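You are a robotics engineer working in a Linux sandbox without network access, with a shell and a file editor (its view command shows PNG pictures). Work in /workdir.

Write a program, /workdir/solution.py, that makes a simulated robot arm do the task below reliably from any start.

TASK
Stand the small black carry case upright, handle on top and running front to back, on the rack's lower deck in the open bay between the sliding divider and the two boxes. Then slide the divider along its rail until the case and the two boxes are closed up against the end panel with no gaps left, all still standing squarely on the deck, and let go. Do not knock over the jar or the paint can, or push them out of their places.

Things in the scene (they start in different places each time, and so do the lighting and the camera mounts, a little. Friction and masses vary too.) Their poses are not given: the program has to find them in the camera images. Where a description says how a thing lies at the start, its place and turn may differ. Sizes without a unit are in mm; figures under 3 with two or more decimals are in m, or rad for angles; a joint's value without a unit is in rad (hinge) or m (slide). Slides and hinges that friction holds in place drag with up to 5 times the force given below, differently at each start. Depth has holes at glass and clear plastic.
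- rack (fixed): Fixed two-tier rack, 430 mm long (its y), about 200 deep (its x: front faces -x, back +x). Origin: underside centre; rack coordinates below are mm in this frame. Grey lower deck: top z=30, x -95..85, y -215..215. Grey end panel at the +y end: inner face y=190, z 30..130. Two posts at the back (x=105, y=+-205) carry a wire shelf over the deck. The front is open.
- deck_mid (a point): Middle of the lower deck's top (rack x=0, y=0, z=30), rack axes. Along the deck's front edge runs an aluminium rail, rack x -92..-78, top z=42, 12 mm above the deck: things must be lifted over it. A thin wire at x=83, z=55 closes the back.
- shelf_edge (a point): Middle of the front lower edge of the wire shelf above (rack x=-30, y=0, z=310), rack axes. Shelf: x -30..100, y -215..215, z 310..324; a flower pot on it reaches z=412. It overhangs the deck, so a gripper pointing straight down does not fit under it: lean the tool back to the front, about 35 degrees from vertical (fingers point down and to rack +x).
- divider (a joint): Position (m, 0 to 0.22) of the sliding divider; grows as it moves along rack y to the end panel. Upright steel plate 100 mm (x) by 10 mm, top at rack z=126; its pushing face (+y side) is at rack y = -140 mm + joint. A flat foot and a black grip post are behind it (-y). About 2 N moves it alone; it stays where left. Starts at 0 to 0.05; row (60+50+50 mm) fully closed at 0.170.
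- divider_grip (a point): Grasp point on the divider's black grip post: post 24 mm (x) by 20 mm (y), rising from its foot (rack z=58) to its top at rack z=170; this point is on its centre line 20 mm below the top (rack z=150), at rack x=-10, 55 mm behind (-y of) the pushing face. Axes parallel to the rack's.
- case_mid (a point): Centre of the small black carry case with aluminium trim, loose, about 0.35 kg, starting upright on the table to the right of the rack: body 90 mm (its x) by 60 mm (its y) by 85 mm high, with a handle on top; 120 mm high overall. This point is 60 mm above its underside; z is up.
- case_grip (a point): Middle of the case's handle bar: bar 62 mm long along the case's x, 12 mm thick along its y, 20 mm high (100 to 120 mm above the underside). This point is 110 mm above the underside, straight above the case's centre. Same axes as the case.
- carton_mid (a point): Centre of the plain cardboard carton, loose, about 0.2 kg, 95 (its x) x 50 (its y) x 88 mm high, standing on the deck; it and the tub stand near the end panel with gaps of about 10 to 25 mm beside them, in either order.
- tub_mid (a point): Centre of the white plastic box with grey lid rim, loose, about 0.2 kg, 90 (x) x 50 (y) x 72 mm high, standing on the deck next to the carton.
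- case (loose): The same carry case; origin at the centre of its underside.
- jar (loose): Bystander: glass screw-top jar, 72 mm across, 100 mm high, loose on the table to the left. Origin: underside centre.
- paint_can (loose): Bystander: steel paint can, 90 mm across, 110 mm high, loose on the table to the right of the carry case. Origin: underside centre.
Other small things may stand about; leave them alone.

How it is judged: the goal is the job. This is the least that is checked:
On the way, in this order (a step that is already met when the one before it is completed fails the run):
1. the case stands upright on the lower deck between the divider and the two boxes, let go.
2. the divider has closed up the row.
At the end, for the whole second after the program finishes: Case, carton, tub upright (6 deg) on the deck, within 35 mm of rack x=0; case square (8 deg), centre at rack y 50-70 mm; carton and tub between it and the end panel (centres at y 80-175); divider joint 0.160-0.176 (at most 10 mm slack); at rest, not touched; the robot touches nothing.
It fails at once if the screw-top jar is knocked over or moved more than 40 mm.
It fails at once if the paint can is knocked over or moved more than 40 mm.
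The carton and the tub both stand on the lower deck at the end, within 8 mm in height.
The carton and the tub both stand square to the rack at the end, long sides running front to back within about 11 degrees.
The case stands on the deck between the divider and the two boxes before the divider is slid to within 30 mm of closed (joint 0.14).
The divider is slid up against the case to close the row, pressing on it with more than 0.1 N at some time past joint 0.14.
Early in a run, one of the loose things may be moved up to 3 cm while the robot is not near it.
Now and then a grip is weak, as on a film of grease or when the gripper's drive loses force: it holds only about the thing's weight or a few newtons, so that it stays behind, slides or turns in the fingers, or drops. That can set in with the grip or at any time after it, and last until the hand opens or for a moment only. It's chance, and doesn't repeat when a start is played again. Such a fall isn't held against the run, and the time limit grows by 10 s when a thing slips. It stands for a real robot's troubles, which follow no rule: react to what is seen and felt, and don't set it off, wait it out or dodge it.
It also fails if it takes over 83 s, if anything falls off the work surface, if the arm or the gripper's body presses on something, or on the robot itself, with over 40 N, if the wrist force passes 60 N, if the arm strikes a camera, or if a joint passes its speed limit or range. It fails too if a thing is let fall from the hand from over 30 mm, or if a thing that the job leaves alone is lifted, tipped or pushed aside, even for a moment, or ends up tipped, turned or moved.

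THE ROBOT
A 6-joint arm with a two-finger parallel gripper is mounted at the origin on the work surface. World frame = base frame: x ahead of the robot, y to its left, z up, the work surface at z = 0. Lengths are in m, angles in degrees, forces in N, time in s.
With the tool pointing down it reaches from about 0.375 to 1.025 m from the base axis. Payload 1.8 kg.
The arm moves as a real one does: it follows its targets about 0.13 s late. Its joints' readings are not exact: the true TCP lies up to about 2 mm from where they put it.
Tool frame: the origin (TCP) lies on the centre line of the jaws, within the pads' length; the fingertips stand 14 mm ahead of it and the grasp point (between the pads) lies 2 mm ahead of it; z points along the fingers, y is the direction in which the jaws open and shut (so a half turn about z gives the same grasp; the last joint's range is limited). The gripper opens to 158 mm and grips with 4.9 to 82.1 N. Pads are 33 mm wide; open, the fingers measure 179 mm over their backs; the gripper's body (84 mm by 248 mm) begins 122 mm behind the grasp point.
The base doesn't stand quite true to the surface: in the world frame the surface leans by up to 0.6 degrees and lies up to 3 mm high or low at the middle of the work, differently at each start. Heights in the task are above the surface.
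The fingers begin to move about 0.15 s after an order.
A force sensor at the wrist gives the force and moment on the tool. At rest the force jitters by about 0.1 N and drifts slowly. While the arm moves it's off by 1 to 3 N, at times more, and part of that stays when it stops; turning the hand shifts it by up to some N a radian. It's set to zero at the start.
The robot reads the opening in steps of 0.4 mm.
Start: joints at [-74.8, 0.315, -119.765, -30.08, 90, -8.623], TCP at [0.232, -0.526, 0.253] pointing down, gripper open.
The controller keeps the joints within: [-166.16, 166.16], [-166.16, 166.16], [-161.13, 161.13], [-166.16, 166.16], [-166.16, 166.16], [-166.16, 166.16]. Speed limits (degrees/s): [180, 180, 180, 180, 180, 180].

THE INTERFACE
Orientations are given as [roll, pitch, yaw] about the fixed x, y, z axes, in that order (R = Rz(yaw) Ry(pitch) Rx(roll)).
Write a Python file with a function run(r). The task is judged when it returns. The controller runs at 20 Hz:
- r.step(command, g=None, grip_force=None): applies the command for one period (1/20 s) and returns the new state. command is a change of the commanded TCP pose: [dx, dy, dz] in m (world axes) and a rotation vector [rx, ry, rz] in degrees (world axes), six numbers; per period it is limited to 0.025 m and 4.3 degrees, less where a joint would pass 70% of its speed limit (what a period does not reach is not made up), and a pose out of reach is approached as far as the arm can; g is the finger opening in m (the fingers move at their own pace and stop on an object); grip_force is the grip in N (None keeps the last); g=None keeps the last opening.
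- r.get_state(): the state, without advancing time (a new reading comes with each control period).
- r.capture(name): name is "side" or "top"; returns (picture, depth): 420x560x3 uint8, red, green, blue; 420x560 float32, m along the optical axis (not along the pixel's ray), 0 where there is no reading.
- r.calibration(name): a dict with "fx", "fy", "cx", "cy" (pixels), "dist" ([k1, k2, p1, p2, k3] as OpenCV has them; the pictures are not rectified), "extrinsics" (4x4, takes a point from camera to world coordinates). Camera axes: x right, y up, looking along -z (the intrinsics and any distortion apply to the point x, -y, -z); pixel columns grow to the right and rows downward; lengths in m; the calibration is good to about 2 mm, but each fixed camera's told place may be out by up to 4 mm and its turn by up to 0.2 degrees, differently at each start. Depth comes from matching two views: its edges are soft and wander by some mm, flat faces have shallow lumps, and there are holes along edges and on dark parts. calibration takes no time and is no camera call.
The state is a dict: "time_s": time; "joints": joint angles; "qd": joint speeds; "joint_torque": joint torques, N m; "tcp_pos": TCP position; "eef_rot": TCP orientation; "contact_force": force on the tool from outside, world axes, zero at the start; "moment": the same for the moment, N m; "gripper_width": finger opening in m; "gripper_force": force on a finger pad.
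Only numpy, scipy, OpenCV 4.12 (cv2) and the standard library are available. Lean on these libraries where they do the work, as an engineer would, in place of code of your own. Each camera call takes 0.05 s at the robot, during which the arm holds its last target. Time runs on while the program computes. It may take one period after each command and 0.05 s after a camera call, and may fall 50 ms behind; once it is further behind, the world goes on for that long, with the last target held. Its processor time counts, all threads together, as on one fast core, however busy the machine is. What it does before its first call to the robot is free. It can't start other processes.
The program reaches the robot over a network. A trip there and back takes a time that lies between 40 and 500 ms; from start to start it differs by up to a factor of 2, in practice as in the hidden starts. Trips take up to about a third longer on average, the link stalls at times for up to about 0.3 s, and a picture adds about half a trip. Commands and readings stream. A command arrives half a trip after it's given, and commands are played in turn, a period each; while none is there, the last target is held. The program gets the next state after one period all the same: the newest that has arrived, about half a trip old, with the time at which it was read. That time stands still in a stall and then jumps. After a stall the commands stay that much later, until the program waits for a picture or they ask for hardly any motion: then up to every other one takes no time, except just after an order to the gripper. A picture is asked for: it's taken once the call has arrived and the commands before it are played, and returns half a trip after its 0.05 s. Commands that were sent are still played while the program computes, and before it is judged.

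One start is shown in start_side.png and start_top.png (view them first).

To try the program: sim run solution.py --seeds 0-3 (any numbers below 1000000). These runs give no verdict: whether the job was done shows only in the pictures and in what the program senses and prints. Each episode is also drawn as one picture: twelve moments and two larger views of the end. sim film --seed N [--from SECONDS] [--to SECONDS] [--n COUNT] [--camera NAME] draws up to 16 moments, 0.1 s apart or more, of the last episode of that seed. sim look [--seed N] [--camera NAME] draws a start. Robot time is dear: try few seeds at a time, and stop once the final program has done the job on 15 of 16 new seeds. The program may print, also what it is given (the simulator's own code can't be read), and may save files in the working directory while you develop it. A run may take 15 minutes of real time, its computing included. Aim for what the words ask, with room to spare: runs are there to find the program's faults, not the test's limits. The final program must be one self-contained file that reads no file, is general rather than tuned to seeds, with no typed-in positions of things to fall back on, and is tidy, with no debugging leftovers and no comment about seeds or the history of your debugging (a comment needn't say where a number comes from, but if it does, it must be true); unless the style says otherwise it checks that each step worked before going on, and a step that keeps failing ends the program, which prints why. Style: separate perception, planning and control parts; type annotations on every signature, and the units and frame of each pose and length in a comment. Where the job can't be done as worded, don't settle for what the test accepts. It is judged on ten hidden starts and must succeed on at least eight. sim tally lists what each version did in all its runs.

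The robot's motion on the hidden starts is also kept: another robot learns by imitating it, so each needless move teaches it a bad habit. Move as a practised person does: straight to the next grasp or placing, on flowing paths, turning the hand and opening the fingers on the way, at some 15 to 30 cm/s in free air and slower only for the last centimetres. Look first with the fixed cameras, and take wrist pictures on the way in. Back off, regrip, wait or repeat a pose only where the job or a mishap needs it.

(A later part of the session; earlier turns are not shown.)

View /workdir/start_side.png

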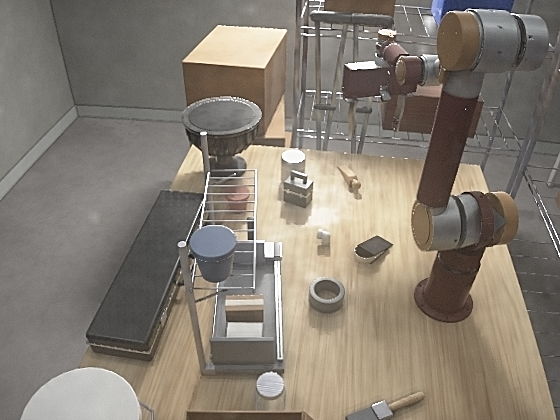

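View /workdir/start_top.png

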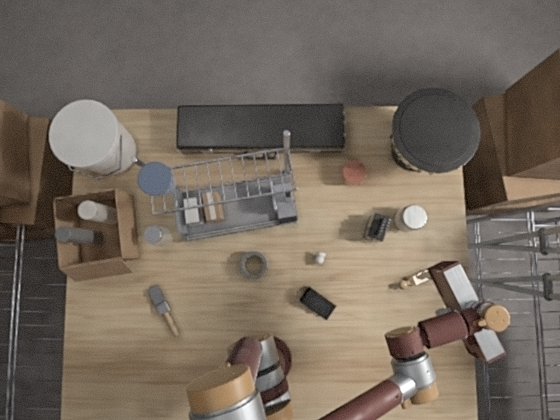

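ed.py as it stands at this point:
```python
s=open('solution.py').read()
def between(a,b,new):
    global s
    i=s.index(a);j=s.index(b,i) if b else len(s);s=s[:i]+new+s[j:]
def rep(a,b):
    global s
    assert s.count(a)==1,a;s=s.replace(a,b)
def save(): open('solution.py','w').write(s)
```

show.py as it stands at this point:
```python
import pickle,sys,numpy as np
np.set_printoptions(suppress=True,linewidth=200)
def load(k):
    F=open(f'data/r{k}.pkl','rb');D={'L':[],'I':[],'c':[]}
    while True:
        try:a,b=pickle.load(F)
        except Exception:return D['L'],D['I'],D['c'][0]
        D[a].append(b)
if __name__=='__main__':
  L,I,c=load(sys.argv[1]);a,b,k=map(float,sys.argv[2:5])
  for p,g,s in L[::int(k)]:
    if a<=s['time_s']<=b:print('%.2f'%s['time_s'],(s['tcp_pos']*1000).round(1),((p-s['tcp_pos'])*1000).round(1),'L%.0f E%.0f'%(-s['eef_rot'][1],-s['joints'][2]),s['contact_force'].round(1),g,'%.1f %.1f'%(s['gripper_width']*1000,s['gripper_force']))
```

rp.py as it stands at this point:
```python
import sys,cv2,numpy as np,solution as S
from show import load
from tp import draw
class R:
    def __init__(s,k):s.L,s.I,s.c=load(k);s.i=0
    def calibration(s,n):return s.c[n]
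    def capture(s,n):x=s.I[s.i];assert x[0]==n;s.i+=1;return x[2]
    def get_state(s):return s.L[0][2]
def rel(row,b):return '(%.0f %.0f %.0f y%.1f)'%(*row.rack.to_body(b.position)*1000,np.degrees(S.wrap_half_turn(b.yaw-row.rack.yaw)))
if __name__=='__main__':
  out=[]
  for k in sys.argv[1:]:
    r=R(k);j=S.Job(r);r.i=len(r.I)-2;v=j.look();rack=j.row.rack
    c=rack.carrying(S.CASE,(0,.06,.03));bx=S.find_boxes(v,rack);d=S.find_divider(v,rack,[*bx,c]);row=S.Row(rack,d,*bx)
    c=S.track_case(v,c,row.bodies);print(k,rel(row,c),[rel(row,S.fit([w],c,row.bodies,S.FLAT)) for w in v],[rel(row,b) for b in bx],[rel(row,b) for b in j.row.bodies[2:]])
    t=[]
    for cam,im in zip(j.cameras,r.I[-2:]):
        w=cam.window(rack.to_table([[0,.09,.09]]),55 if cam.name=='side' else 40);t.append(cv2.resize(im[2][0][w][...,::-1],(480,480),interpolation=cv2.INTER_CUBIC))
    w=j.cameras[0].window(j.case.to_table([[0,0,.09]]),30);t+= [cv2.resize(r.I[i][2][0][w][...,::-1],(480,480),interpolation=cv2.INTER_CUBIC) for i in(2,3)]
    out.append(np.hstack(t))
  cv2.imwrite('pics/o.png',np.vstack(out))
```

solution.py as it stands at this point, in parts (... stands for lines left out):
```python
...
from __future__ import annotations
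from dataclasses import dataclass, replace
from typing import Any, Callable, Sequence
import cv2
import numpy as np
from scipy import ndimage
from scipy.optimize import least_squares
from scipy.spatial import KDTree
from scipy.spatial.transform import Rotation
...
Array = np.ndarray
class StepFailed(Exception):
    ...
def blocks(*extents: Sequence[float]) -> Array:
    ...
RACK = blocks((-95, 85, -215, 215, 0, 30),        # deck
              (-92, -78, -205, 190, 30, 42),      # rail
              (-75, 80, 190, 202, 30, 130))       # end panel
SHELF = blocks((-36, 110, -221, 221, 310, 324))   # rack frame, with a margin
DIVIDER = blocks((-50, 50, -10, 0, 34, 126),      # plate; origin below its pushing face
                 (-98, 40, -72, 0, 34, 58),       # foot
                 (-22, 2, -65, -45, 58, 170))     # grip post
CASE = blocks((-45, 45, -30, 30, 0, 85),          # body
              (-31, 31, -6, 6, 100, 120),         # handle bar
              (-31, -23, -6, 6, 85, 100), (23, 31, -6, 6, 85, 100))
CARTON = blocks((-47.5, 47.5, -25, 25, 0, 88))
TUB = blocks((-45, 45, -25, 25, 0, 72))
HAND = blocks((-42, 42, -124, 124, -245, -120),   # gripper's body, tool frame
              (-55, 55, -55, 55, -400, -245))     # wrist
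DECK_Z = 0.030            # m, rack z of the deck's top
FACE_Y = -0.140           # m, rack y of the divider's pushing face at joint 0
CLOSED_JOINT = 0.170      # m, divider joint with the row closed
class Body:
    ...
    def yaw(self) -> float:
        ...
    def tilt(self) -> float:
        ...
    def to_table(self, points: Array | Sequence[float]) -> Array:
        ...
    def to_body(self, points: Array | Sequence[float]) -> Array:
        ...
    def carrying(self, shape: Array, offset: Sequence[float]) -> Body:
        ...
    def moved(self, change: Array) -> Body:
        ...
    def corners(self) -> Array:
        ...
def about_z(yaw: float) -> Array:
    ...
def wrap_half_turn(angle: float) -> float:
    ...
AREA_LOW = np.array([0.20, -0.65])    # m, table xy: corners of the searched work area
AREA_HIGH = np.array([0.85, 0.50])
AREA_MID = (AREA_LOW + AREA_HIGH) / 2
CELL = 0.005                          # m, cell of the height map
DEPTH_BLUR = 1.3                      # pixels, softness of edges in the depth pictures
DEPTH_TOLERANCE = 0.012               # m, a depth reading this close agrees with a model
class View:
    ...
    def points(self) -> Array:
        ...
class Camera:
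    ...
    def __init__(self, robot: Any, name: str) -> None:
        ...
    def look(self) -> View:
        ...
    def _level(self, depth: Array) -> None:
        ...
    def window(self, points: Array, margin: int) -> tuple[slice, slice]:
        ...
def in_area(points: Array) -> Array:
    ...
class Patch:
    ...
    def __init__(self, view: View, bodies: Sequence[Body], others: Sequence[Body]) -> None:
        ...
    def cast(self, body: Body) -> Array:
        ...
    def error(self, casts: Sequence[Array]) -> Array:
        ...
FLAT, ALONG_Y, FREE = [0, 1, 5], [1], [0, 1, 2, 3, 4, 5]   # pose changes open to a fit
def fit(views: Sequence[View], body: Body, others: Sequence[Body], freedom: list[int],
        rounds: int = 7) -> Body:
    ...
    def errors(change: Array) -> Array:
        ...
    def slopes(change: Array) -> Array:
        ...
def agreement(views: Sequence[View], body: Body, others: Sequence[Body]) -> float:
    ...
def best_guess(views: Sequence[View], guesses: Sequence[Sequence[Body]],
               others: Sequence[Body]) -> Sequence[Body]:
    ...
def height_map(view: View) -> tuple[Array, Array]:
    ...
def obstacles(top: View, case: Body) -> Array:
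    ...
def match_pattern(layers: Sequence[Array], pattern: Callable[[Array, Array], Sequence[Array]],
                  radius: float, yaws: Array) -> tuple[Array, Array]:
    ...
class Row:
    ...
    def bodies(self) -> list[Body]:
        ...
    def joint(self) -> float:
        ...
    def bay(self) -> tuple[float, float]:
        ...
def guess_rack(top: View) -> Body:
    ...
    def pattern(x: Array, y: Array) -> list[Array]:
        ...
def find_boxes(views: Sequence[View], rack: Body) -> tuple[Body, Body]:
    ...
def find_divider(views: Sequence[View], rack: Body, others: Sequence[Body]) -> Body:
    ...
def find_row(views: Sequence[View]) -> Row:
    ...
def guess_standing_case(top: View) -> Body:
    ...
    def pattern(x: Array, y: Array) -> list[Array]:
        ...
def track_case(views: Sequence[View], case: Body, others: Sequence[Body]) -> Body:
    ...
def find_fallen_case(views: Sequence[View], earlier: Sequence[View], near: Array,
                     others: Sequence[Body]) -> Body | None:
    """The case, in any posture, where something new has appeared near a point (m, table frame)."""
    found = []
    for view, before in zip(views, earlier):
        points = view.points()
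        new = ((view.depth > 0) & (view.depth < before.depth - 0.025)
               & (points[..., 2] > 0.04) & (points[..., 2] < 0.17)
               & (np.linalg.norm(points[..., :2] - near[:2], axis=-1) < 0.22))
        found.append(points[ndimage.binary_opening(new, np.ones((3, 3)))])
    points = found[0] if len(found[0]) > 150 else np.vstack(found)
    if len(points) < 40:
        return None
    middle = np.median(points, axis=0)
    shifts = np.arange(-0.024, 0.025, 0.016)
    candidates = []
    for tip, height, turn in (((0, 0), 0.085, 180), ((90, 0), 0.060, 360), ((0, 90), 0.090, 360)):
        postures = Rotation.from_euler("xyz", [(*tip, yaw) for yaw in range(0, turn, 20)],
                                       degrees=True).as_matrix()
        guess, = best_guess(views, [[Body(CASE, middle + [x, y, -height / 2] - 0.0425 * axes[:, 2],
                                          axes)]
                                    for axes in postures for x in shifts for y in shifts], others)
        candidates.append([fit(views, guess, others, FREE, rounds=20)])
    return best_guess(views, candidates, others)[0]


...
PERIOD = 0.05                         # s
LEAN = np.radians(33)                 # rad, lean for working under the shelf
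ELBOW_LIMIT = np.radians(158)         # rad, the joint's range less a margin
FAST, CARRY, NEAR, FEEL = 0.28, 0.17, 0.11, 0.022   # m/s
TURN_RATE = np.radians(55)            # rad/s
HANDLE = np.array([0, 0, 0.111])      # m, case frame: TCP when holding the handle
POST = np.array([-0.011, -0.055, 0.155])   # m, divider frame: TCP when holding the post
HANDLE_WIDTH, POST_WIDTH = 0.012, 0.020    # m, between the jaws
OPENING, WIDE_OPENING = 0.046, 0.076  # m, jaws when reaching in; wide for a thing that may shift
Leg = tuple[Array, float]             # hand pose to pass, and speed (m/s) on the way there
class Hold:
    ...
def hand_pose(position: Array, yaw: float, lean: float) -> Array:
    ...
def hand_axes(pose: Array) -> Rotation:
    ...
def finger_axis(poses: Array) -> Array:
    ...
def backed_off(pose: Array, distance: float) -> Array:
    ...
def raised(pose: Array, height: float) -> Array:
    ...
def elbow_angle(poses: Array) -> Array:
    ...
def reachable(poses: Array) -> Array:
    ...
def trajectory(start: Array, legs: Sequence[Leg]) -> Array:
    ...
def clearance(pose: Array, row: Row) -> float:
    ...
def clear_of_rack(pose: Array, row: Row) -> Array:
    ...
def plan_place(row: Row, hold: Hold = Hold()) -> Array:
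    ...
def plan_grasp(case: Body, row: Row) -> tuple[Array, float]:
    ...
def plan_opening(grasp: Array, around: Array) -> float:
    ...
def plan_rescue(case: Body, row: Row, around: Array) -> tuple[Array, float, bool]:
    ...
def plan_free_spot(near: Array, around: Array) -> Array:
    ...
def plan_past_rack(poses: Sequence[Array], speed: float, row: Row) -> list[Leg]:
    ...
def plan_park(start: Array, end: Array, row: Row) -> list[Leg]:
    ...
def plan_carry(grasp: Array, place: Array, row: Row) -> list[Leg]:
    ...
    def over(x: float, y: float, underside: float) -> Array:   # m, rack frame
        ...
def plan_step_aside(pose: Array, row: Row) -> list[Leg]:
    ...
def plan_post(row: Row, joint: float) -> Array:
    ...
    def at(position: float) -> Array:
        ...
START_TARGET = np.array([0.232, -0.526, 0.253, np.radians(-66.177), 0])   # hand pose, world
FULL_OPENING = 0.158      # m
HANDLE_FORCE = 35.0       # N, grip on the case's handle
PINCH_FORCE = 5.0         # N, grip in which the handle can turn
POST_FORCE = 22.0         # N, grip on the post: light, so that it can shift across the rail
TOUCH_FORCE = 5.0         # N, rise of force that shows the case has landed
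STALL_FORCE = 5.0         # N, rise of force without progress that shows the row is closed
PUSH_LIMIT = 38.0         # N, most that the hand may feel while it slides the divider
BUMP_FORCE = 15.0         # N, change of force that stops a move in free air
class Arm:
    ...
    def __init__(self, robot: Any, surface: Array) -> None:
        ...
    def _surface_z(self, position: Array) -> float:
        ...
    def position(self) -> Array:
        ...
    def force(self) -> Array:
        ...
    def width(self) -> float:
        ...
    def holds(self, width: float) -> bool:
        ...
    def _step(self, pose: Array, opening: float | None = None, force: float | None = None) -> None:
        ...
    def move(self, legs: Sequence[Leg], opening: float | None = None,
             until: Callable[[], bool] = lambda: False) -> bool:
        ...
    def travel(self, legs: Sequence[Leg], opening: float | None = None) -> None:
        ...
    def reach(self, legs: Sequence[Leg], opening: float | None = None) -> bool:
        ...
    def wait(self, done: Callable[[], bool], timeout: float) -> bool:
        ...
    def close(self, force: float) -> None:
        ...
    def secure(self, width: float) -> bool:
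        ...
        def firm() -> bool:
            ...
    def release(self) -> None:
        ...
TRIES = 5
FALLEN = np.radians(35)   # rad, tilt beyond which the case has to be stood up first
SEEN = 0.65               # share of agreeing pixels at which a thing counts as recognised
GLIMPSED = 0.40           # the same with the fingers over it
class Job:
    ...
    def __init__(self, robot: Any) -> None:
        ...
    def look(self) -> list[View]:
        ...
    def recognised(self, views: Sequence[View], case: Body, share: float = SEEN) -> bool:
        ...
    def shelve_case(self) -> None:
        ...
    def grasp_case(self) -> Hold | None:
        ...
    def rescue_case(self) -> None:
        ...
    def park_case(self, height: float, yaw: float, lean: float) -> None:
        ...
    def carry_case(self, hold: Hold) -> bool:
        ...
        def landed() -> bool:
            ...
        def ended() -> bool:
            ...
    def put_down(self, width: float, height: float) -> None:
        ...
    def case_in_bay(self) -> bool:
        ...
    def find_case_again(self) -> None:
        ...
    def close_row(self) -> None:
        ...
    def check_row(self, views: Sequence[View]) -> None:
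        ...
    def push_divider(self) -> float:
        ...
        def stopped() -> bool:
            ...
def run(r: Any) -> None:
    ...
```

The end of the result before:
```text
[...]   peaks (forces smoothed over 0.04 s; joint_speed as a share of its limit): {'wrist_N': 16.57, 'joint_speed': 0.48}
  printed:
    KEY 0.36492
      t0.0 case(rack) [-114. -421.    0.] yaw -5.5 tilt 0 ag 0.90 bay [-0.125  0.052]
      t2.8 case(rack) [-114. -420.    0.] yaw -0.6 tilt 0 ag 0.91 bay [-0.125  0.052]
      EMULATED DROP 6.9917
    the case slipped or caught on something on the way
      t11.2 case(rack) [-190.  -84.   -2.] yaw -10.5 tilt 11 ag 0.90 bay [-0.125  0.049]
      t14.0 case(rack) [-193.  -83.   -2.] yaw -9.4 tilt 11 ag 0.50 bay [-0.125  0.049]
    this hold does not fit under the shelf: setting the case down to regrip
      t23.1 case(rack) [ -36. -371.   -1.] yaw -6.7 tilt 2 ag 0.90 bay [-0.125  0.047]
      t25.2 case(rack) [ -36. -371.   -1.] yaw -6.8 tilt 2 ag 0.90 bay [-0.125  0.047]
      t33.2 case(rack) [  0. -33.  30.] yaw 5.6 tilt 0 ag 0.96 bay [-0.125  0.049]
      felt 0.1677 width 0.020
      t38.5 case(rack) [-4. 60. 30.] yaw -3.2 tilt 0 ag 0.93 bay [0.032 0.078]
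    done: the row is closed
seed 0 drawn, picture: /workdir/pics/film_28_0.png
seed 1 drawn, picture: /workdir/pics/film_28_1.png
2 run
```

```bash
cd /workdir; cat > edit5.py <<'E'
from ed import *
rep('''    return best_guess(views, candidates, others)[0]
''','''    case, = best_guess(views, candidates, others)
    for level in (0.0, DECK_Z):   # a case this low on the table or the deck must be standing flat
        if case.tilt < np.radians(15) and -0.008 < case.position[2] - level < 0.003:
            return Body(CASE, np.r_[case.position[:2], level], about_z(case.yaw))
    return case
''')
save()
E
python3 edit5.py
(cat solution.py logw.py hook.py; echo "CARRY=.21;DROP={'0.36858':.10,'0.34412':.08,'0.36232':.27}") > dev.py; for s in 0 3 7; do sim run dev.py --seeds $s; done
```

```text
seed 0: ran (23.92 s, 1.02 s of it while the program computed)
  peaks (forces smoothed over 0.04 s; joint_speed as a share of its limit): {'wrist_N': 20.31, 'joint_speed': 0.55}
  printed:
    KEY 0.36858
      t0.0 case(rack) [  -6. -406.    0.] yaw 10.5 tilt 0 ag 0.95 bay [-0.101  0.048]
      t2.9 case(rack) [  -6. -405.    0.] yaw 11.0 tilt 0 ag 0.93 bay [-0.101  0.048]
      EMULATED DROP 5.325
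    the case slipped or caught on something on the way
      t8.0 case(rack) [ -63. -312.    0.] yaw 14.2 tilt 0 ag 0.89 bay [-0.101  0.046]
      t10.0 case(rack) [ -64. -313.    0.] yaw 12.5 tilt 0 ag 0.92 bay [-0.101  0.046]
      t16.9 case(rack) [ -4. -26.  30.] yaw 1.2 tilt 0 ag 0.93 bay [-0.101  0.046]
      felt 0.1682 width 0.020
      t22.1 case(rack) [-1. 61. 30.] yaw -0.6 tilt 0 ag 0.94 bay [0.027 0.034]
    done: the row is closed
seed 0 drawn, picture: /workdir/pics/film_29_0.png
1 run
seed 3: ran (45.72 s, 2.46 s of it while the program computed)
  peaks (forces smoothed over 0.04 s; joint_speed as a share of its limit): {'wrist_N': 17.65, 'joint_speed': 0.44}
  printed:
    KEY 0.36232
      t0.0 case(rack) [-140. -336.    0.] yaw 0.5 tilt 0 ag 0.88 bay [-0.138  0.039]
      t2.6 case(rack) [-119. -343.    0.] yaw 0.9 tilt 0 ag 0.94 bay [-0.138  0.039]
      EMULATED DROP 5.9917
    the case slipped or caught on something on the way
      t9.5 case(rack) [-131. -101.   41.] yaw -15.5 tilt 74 ag 0.95 bay [-0.138  0.046]
    the case has fallen over
      t20.0 case(rack) [-137. -328.    0.] yaw -10.2 tilt 0 ag 0.77 bay [-0.138  0.046]
      t22.0 case(rack) [-137. -328.    0.] yaw -10.3 tilt 0 ag 0.75 bay [-0.138  0.046]
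    no good grip on the handle
      t25.9 case(rack) [ -94. -338.   45.] yaw 1.9 tilt 91 ag 0.94 bay [-0.138  0.038]
    the case has fallen over
      t37.2 case(rack) [-143. -290.    0.] yaw -0.8 tilt 0 ag 0.91 bay [-0.138  0.038]
      t39.2 case(rack) [-142. -290.    0.] yaw -1.1 tilt 0 ag 0.81 bay [-0.138  0.038]
    the case slipped or caught on something on the way
      t43.6 case(rack) [-144. -292.    0.] yaw 1.1 tilt 0 ag 0.92 bay [-0.138  0.043]
    stopped: the case could not be stood in the bay
seed 3 drawn, picture: /workdir/pics/film_30_3.png
1 run
seed 7: ran (39.08 s, 0.9 s of it while the program computed)
  peaks (forces smoothed over 0.04 s; joint_speed as a share of its limit): {'wrist_N': 22.3, 'joint_speed': 0.53}
  printed:
    KEY 0.34412
      t0.0 case(rack) [   5. -509.    0.] yaw 13.0 tilt 0 ag 0.91 bay [-0.128  0.041]
      t2.8 case(rack) [   4. -509.    0.] yaw 11.2 tilt 0 ag 0.94 bay [-0.128  0.041]
      EMULATED DROP 4.975
    the case slipped or caught on something on the way
      t7.7 case(rack) [ -43. -416.   31.] yaw -15.2 tilt 92 ag 0.93 bay [-0.128  0.041]
    the case has fallen over
      t22.4 case(rack) [  10. -520.    0.] yaw 4.3 tilt 0 ag 0.86 bay [-0.128  0.041]
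      t24.1 case(rack) [  11. -520.    0.] yaw 4.5 tilt 0 ag 0.93 bay [-0.128  0.041]
      t32.0 case(rack) [ -0. -44.  30.] yaw -0.5 tilt 0 ag 0.91 bay [-0.128  0.04 ]
      felt 0.1699 width 0.021
      t37.4 case(rack) [ 2. 59. 30.] yaw -7.8 tilt 0 ag 0.93 bay [0.029 0.078]
    done: the row is closed
seed 7 drawn, picture: /workdir/pics/film_31_7.png
1 run
```

```bash
cd /workdir; python3 show.py 0.36232 12.5 19.5 3; python3 show.py 0.36232 39.8 42 2; sim film --seed 3 --from 12.5 --to 20 --n 16 --camera side; python3 - <<'E'
from show import *
import cv2
L,I,c=load('0.36232')
T=[cv2.putText(cv2.resize(x[0][170:280,270:400,::-1] if n=='top' else x[0][160:270,240:370,::-1],None,fx=3,fy=3,interpolation=2),'%s %.1f'%(n,t),(5,20),0,.7,(0,255,255),2) for n,t,x in I if t>9]
T+=[T[0]*0]*(-len(T)%4)
cv2.imwrite('pics/o.png',np.vstack([np.hstack(T[i:i+4]) for i in range(0,len(T),4)]))
E
```

View /workdir/pics/o.png

View /workdir/pics/part_3_3.png

```text
12.59 [422.4 -44.1 158.9] [ -1.6   0.7 -16.2] L0 E146 [-0.5  0.6 -1.1] 0.08799999865889549 87.8 0.0
12.74 [422.2 -43.7 149.2] [ -1.4   0.3 -22.7] L0 E146 [ 0.   0.7 -1.1] 0.08799999865889549 87.8 0.0
12.89 [421.7 -43.4 133.3] [ -0.8  -0.  -21. ] L0 E148 [ 0.5  0.3 -1.8] 0.08799999865889549 87.8 0.0
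13.04 [421.4 -43.3 117.7] [ -0.6  -0.1 -15.3] L-0 E148 [-0.1  0.1 -1.4] 0.08799999865889549 87.8 0.0
13.19 [421.5 -43.3 105.9] [ -0.6  -0.1 -11.8] L-0 E149 [-0.3  0.5 -2. ] 0.08799999865889549 87.8 0.0
13.34 [421.8 -43.6  97.4] [ -1.    0.1 -11.5] L0 E150 [-0.6  0.2 -0.4] 0.08799999865889549 87.8 0.0
13.49 [421.6 -43.6  89. ] [ -0.8   0.2 -11.2] L0 E150 [ 0.3  0.7 -1.5] 0.08799999865889549 87.8 0.0
13.64 [421.5 -43.6  80.7] [-0.6  0.2 -8.2] L0 E150 [-0.   0.1 -1.4] 0.08799999865889549 87.8 0.0
13.79 [421.1 -43.5  73.8] [-0.2  0.1 -2.4] L-0 E151 [-0.7 -0.1 -1. ] 0.08799999865889549 87.8 0.0
13.94 [421.1 -43.5  71.1] [-0.2  0.1  0.3] L-0 E151 [-0.5  0.4 -1.6] 0.0 87.8 0.0
14.09 [421.4 -43.6  71.1] [-0.6  0.2  0.2] L0 E151 [-0.6  0.4 -1.3] 0.0 87.4 0.0
14.24 [421.3 -43.   71. ] [-0.5 -0.4  0.3] L0 E151 [-0.3  0.3 -3.2] 0.0 60.0 34.9
14.39 [421.3 -43.2  71. ] [-0.5 -0.2  3.8] L0 E151 [-0.5  0.5 -1.7] 0.0 60.0 34.9
14.54 [421.  -43.2  71.1] [-0.2 -0.2 22.4] L-0 E151 [ 1.2  0.1 -5. ] 0.0 60.0 34.9
14.69 [414.2 -41.   78. ] [ 6.7 -3.  45.2] L-1 E151 [-1.5  0.6 -8.6] 0.0 60.0 34.9
14.84 [415.7 -41.4 104.3] [  5.5 -12.5  39.9] L-1 E149 [-1.  -0.7 -5.6] 0.0 60.0 34.9
14.99 [417.9 -44.1 131.2] [  4.1 -35.7  18.1] L-0 E148 [-0.4  2.6 -4.6] 0.0 60.0 34.9
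15.14 [418.9 -62.6 143. ] [  4.2 -48.6   6.4] L-0 E147 [ 0.1  2.5 -3.6] 0.0 60.0 34.9
15.29 [420.1 -91.6 146.1] [  4.  -51.1   3.3] L-0 E146 [-0.6  0.5 -4.9] 0.0 60.0 34.9
15.44 [ 420.2 -122.3  145.4] [  5.  -51.8   4.1] L-0 E145 [-0.9  0.5 -5.5] 0.0 60.0 34.9
15.59 [ 420.6 -153.   144.6] [  5.9 -52.5   4.9] L-1 E143 [-0.4  0.8 -6.5] 0.0 60.0 34.9
15.74 [ 421.8 -183.9  144.3] [ 11.5 -50.6   5.4] L-1 E142 [ 0.2  0.5 -5.8] 0.0 60.0 34.9
15.89 [ 426.  -214.   144.3] [ 24.8 -44.4   5.2] L-1 E139 [-1.4  0.6 -6.7] 0.0 60.0 34.9
16.03 [ 439.5 -240.7  145.7] [ 27.6 -34.2  -4.3] L-1 E136 [-1.8 -1.2 -6.2] 0.0 60.0 34.9
16.19 [ 459.3 -263.   142.6] [ 12.6 -16.7 -24.8] L-0 E133 [ 0.7 -1.4 -4.7] 0.0 60.0 34.9
16.34 [ 469.5 -273.2  125.7] [  2.5  -6.6 -26.8] L-0 E132 [ 0.8 -1.1 -4.8] 0.0 60.0 34.9
16.49 [ 472.4 -276.   103.9] [-0.3 -3.8 -8.8] L-0 E132 [-0.1 -0.7 -6.4] 0.0 60.0 34.9
16.64 [ 471.7 -275.9   93.5] [ 0.4 -4.   1.4] L-0 E133 [-1.1  0.8 -6.8] 0.0 60.0 34.9
16.79 [ 473.3 -278.8   95.1] [-1.3 -1.  -1.9] L0 E133 [-0.1  0.3 -5.1] 0.0 60.0 34.9
16.94 [ 473.2 -279.9   94.6] [-1.2  0.1 -5.2] L0 E133 [-0.3  1.1 -5.2] 0.0 60.0 34.9
17.09 [ 472.6 -280.    91. ] [-0.5  0.2 -5.9] L0 E133 [-0.3  1.  -5.2] 0.0 60.0 34.9
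17.23 [ 472.1 -280.    86.5] [-0.1  0.1 -5.7] L-0 E133 [-0.2  0.2 -5.9] 0.0 60.0 34.9
17.39 [ 472.3 -280.    82. ] [-0.2  0.2 -5.5] L-0 E133 [-0.3  0.2 -5.7] 0.0 60.0 34.9
17.54 [ 472.3 -280.    77.7] [-0.2  0.2 -5.5] L-0 E133 [-0.6  0.3 -5.8] 0.0 60.0 34.9
17.69 [ 472.3 -280.    73.5] [-0.3  0.2 -5.5] L-0 E133 [ 0.1  0.3 -5.2] 0.0 60.0 34.9
17.84 [ 473.7 -281.2   71. ] [-1.2  0.9  0. ] L0 E133 [-3.1  2.5  4.1] 0.0 60.0 34.9
17.99 [ 475.9 -283.    70.5] [-3.4  2.7  0.5] L1 E133 [-2.2  1.2  8.5] 0.085976 60.0 34.9
18.13 [ 473.6 -281.4   69.3] [-1.1  1.1  1.7] L0 E133 [-0.6 -0.8 -0.2] 0.085976 66.6 0.0
18.29 [ 472.8 -280.6   69.2] [-0.3  0.3  2.9] L0 E133 [ 0.3  0.2 -0.5] 0.085976 85.1 0.0
18.44 [ 472.  -280.    69.7] [ 0.4 -0.2 15.2] L-0 E133 [-0.3  0.3 -1.5] 0.085976 85.8 0.0
18.59 [ 469.8 -278.2   75.1] [ 2.7 -2.1 37.9] L-0 E133 [-0.4  1.  -3. ] 0.085976 85.8 0.0
18.74 [ 470.5 -278.7   97.9] [ 2.  -1.6 46.6] L-0 E133 [-0.5  0.9 -2.9] 0.085976 85.8 0.0
18.89 [ 471.2 -279.2  129.1] [ 1.3 -1.1 46.8] L-0 E131 [ 0.3  0.6 -1.5] 0.085976 85.8 0.0
19.04 [ 471.1 -279.1  160.6] [ 1.3 -2.  46. ] L-0 E130 [-0.3  0.9 -1.8] 0.085976 85.8 0.0
19.19 [ 471.2 -279.2  191.9] [ -0.3 -12.2  35.9] L0 E128 [-0.1  0.4 -1.4] 0.085976 85.8 0.0
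19.34 [ 471.8 -284.9  219.4] [ -4.2 -29.9  16.3] L2 E127 [0.3 0.7 0.2] 0.085976 85.8 0.0
19.49 [ 470.6 -303.8  234.9] [ -6.8 -37.9   5.3] L7 E129 [ 1.3  0.5 -0.1] 0.085976 85.8 0.0
39.87 [ 436.7 -244.   143.6] [  9.3   0.  -13.8] L33 E157 [-1.1  0.4 -1.1] 0.076 76.0 0.0
39.97 [ 440.9 -243.9  137.5] [  9.9  -0.1 -15. ] L33 E157 [-0.8  0.4 -1.1] 0.076 76.0 0.0
40.06 [ 445.2 -243.8  130.7] [  9.7  -0.1 -14.5] L33 E156 [-0.6  0.2 -1.6] 0.076 76.0 0.0
40.17 [ 450.3 -243.7  122.6] [  7.1  -0.2 -10.3] L33 E156 [-0.6 -0.4 -1.6] 0.076 76.0 0.0
40.27 [ 454.4 -243.5  115.9] [ 3.9 -0.3 -4.9] L33 E155 [-0.3  0.9 -1.7] 0.076 76.0 0.0
40.37 [ 457.  -243.4  111.4] [ 1.3 -0.4 -0.5] L33 E155 [-0.6  0.4 -1.9] 0.076 76.0 0.0
40.64 [ 458.7 -243.8  110.5] [-0.4 -0.1  0.4] L33 E155 [-0.5  0.4 -1.1] 0.0 72.5 0.0
40.74 [ 458.7 -243.8  110.5] [-0.3 -0.1  0.4] L33 E155 [-0.6  0.4 -1.2] 0.0 48.2 0.0
40.84 [ 458.7 -243.8  110.5] [-0.3 -0.   0.4] L33 E155 [-0.4  0.5 -1.1] 0.0 18.8 0.0
40.94 [ 458.7 -243.8  110.4] [-0.3 -0.1  0.7] L33 E155 [-0.4  0.5 -1.5] 0.0 11.8 35.0
41.04 [ 458.7 -243.7  110.5] [-0.3 -0.1  3.8] L33 E155 [-0.9  0.6 -0.9] 0.0 11.8 30.0
41.10 [ 458.7 -243.7  110.5] [-0.3 -0.1 14.4] L33 E155 [-0.8  0.4 -1. ] 0.0 11.8 21.5
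41.24 [ 458.3 -243.8  112.3] [ 0.1  0.1 30.1] L33 E155 [-0.   0.5 -4.1] 0.0 11.8 20.9
41.34 [ 458.4 -244.1  119.1] [ 0.6  3.4 41.6] L33 E155 [-0.1 -0.3 -4.3] 0.0 11.8 20.9
41.44 [ 458.9 -244.3  134. ] [ 1.9 13.3 39.2] L33 E155 [-0.8 -1.  -3.4] 0.0 11.0 20.7
41.54 [ 459.7 -243.   153.6] [ 1.8 14.6 15. ] L33 E155 [-0.9  0.7 -0.4] 0.0 1.6 0.0
41.64 [ 462.1 -236.8  170.4] [ -2.2  -2.  -18.4] L33 E155 [-0.9 -1.  -0.8] 0.0 0.4 0.0
41.74 [ 466.  -230.   177.4] [ -6.9 -14.1 -33.8] L34 E155 [2.6 4.2 2.8] 0.046 0.4 0.0
41.84 [ 462.8 -233.7  160.3] [ -3.7 -10.3 -16.7] L33 E155 [ 1.1  1.4 -0.6] 0.046 0.4 0.0
41.94 [ 457.6 -239.   142.3] [ 1.4 -5.1  1.3] L32 E155 [-1.9 -1.3 -5.5] 0.046 0.4 0.0
picture: /workdir/pics/part_3_3.png
```

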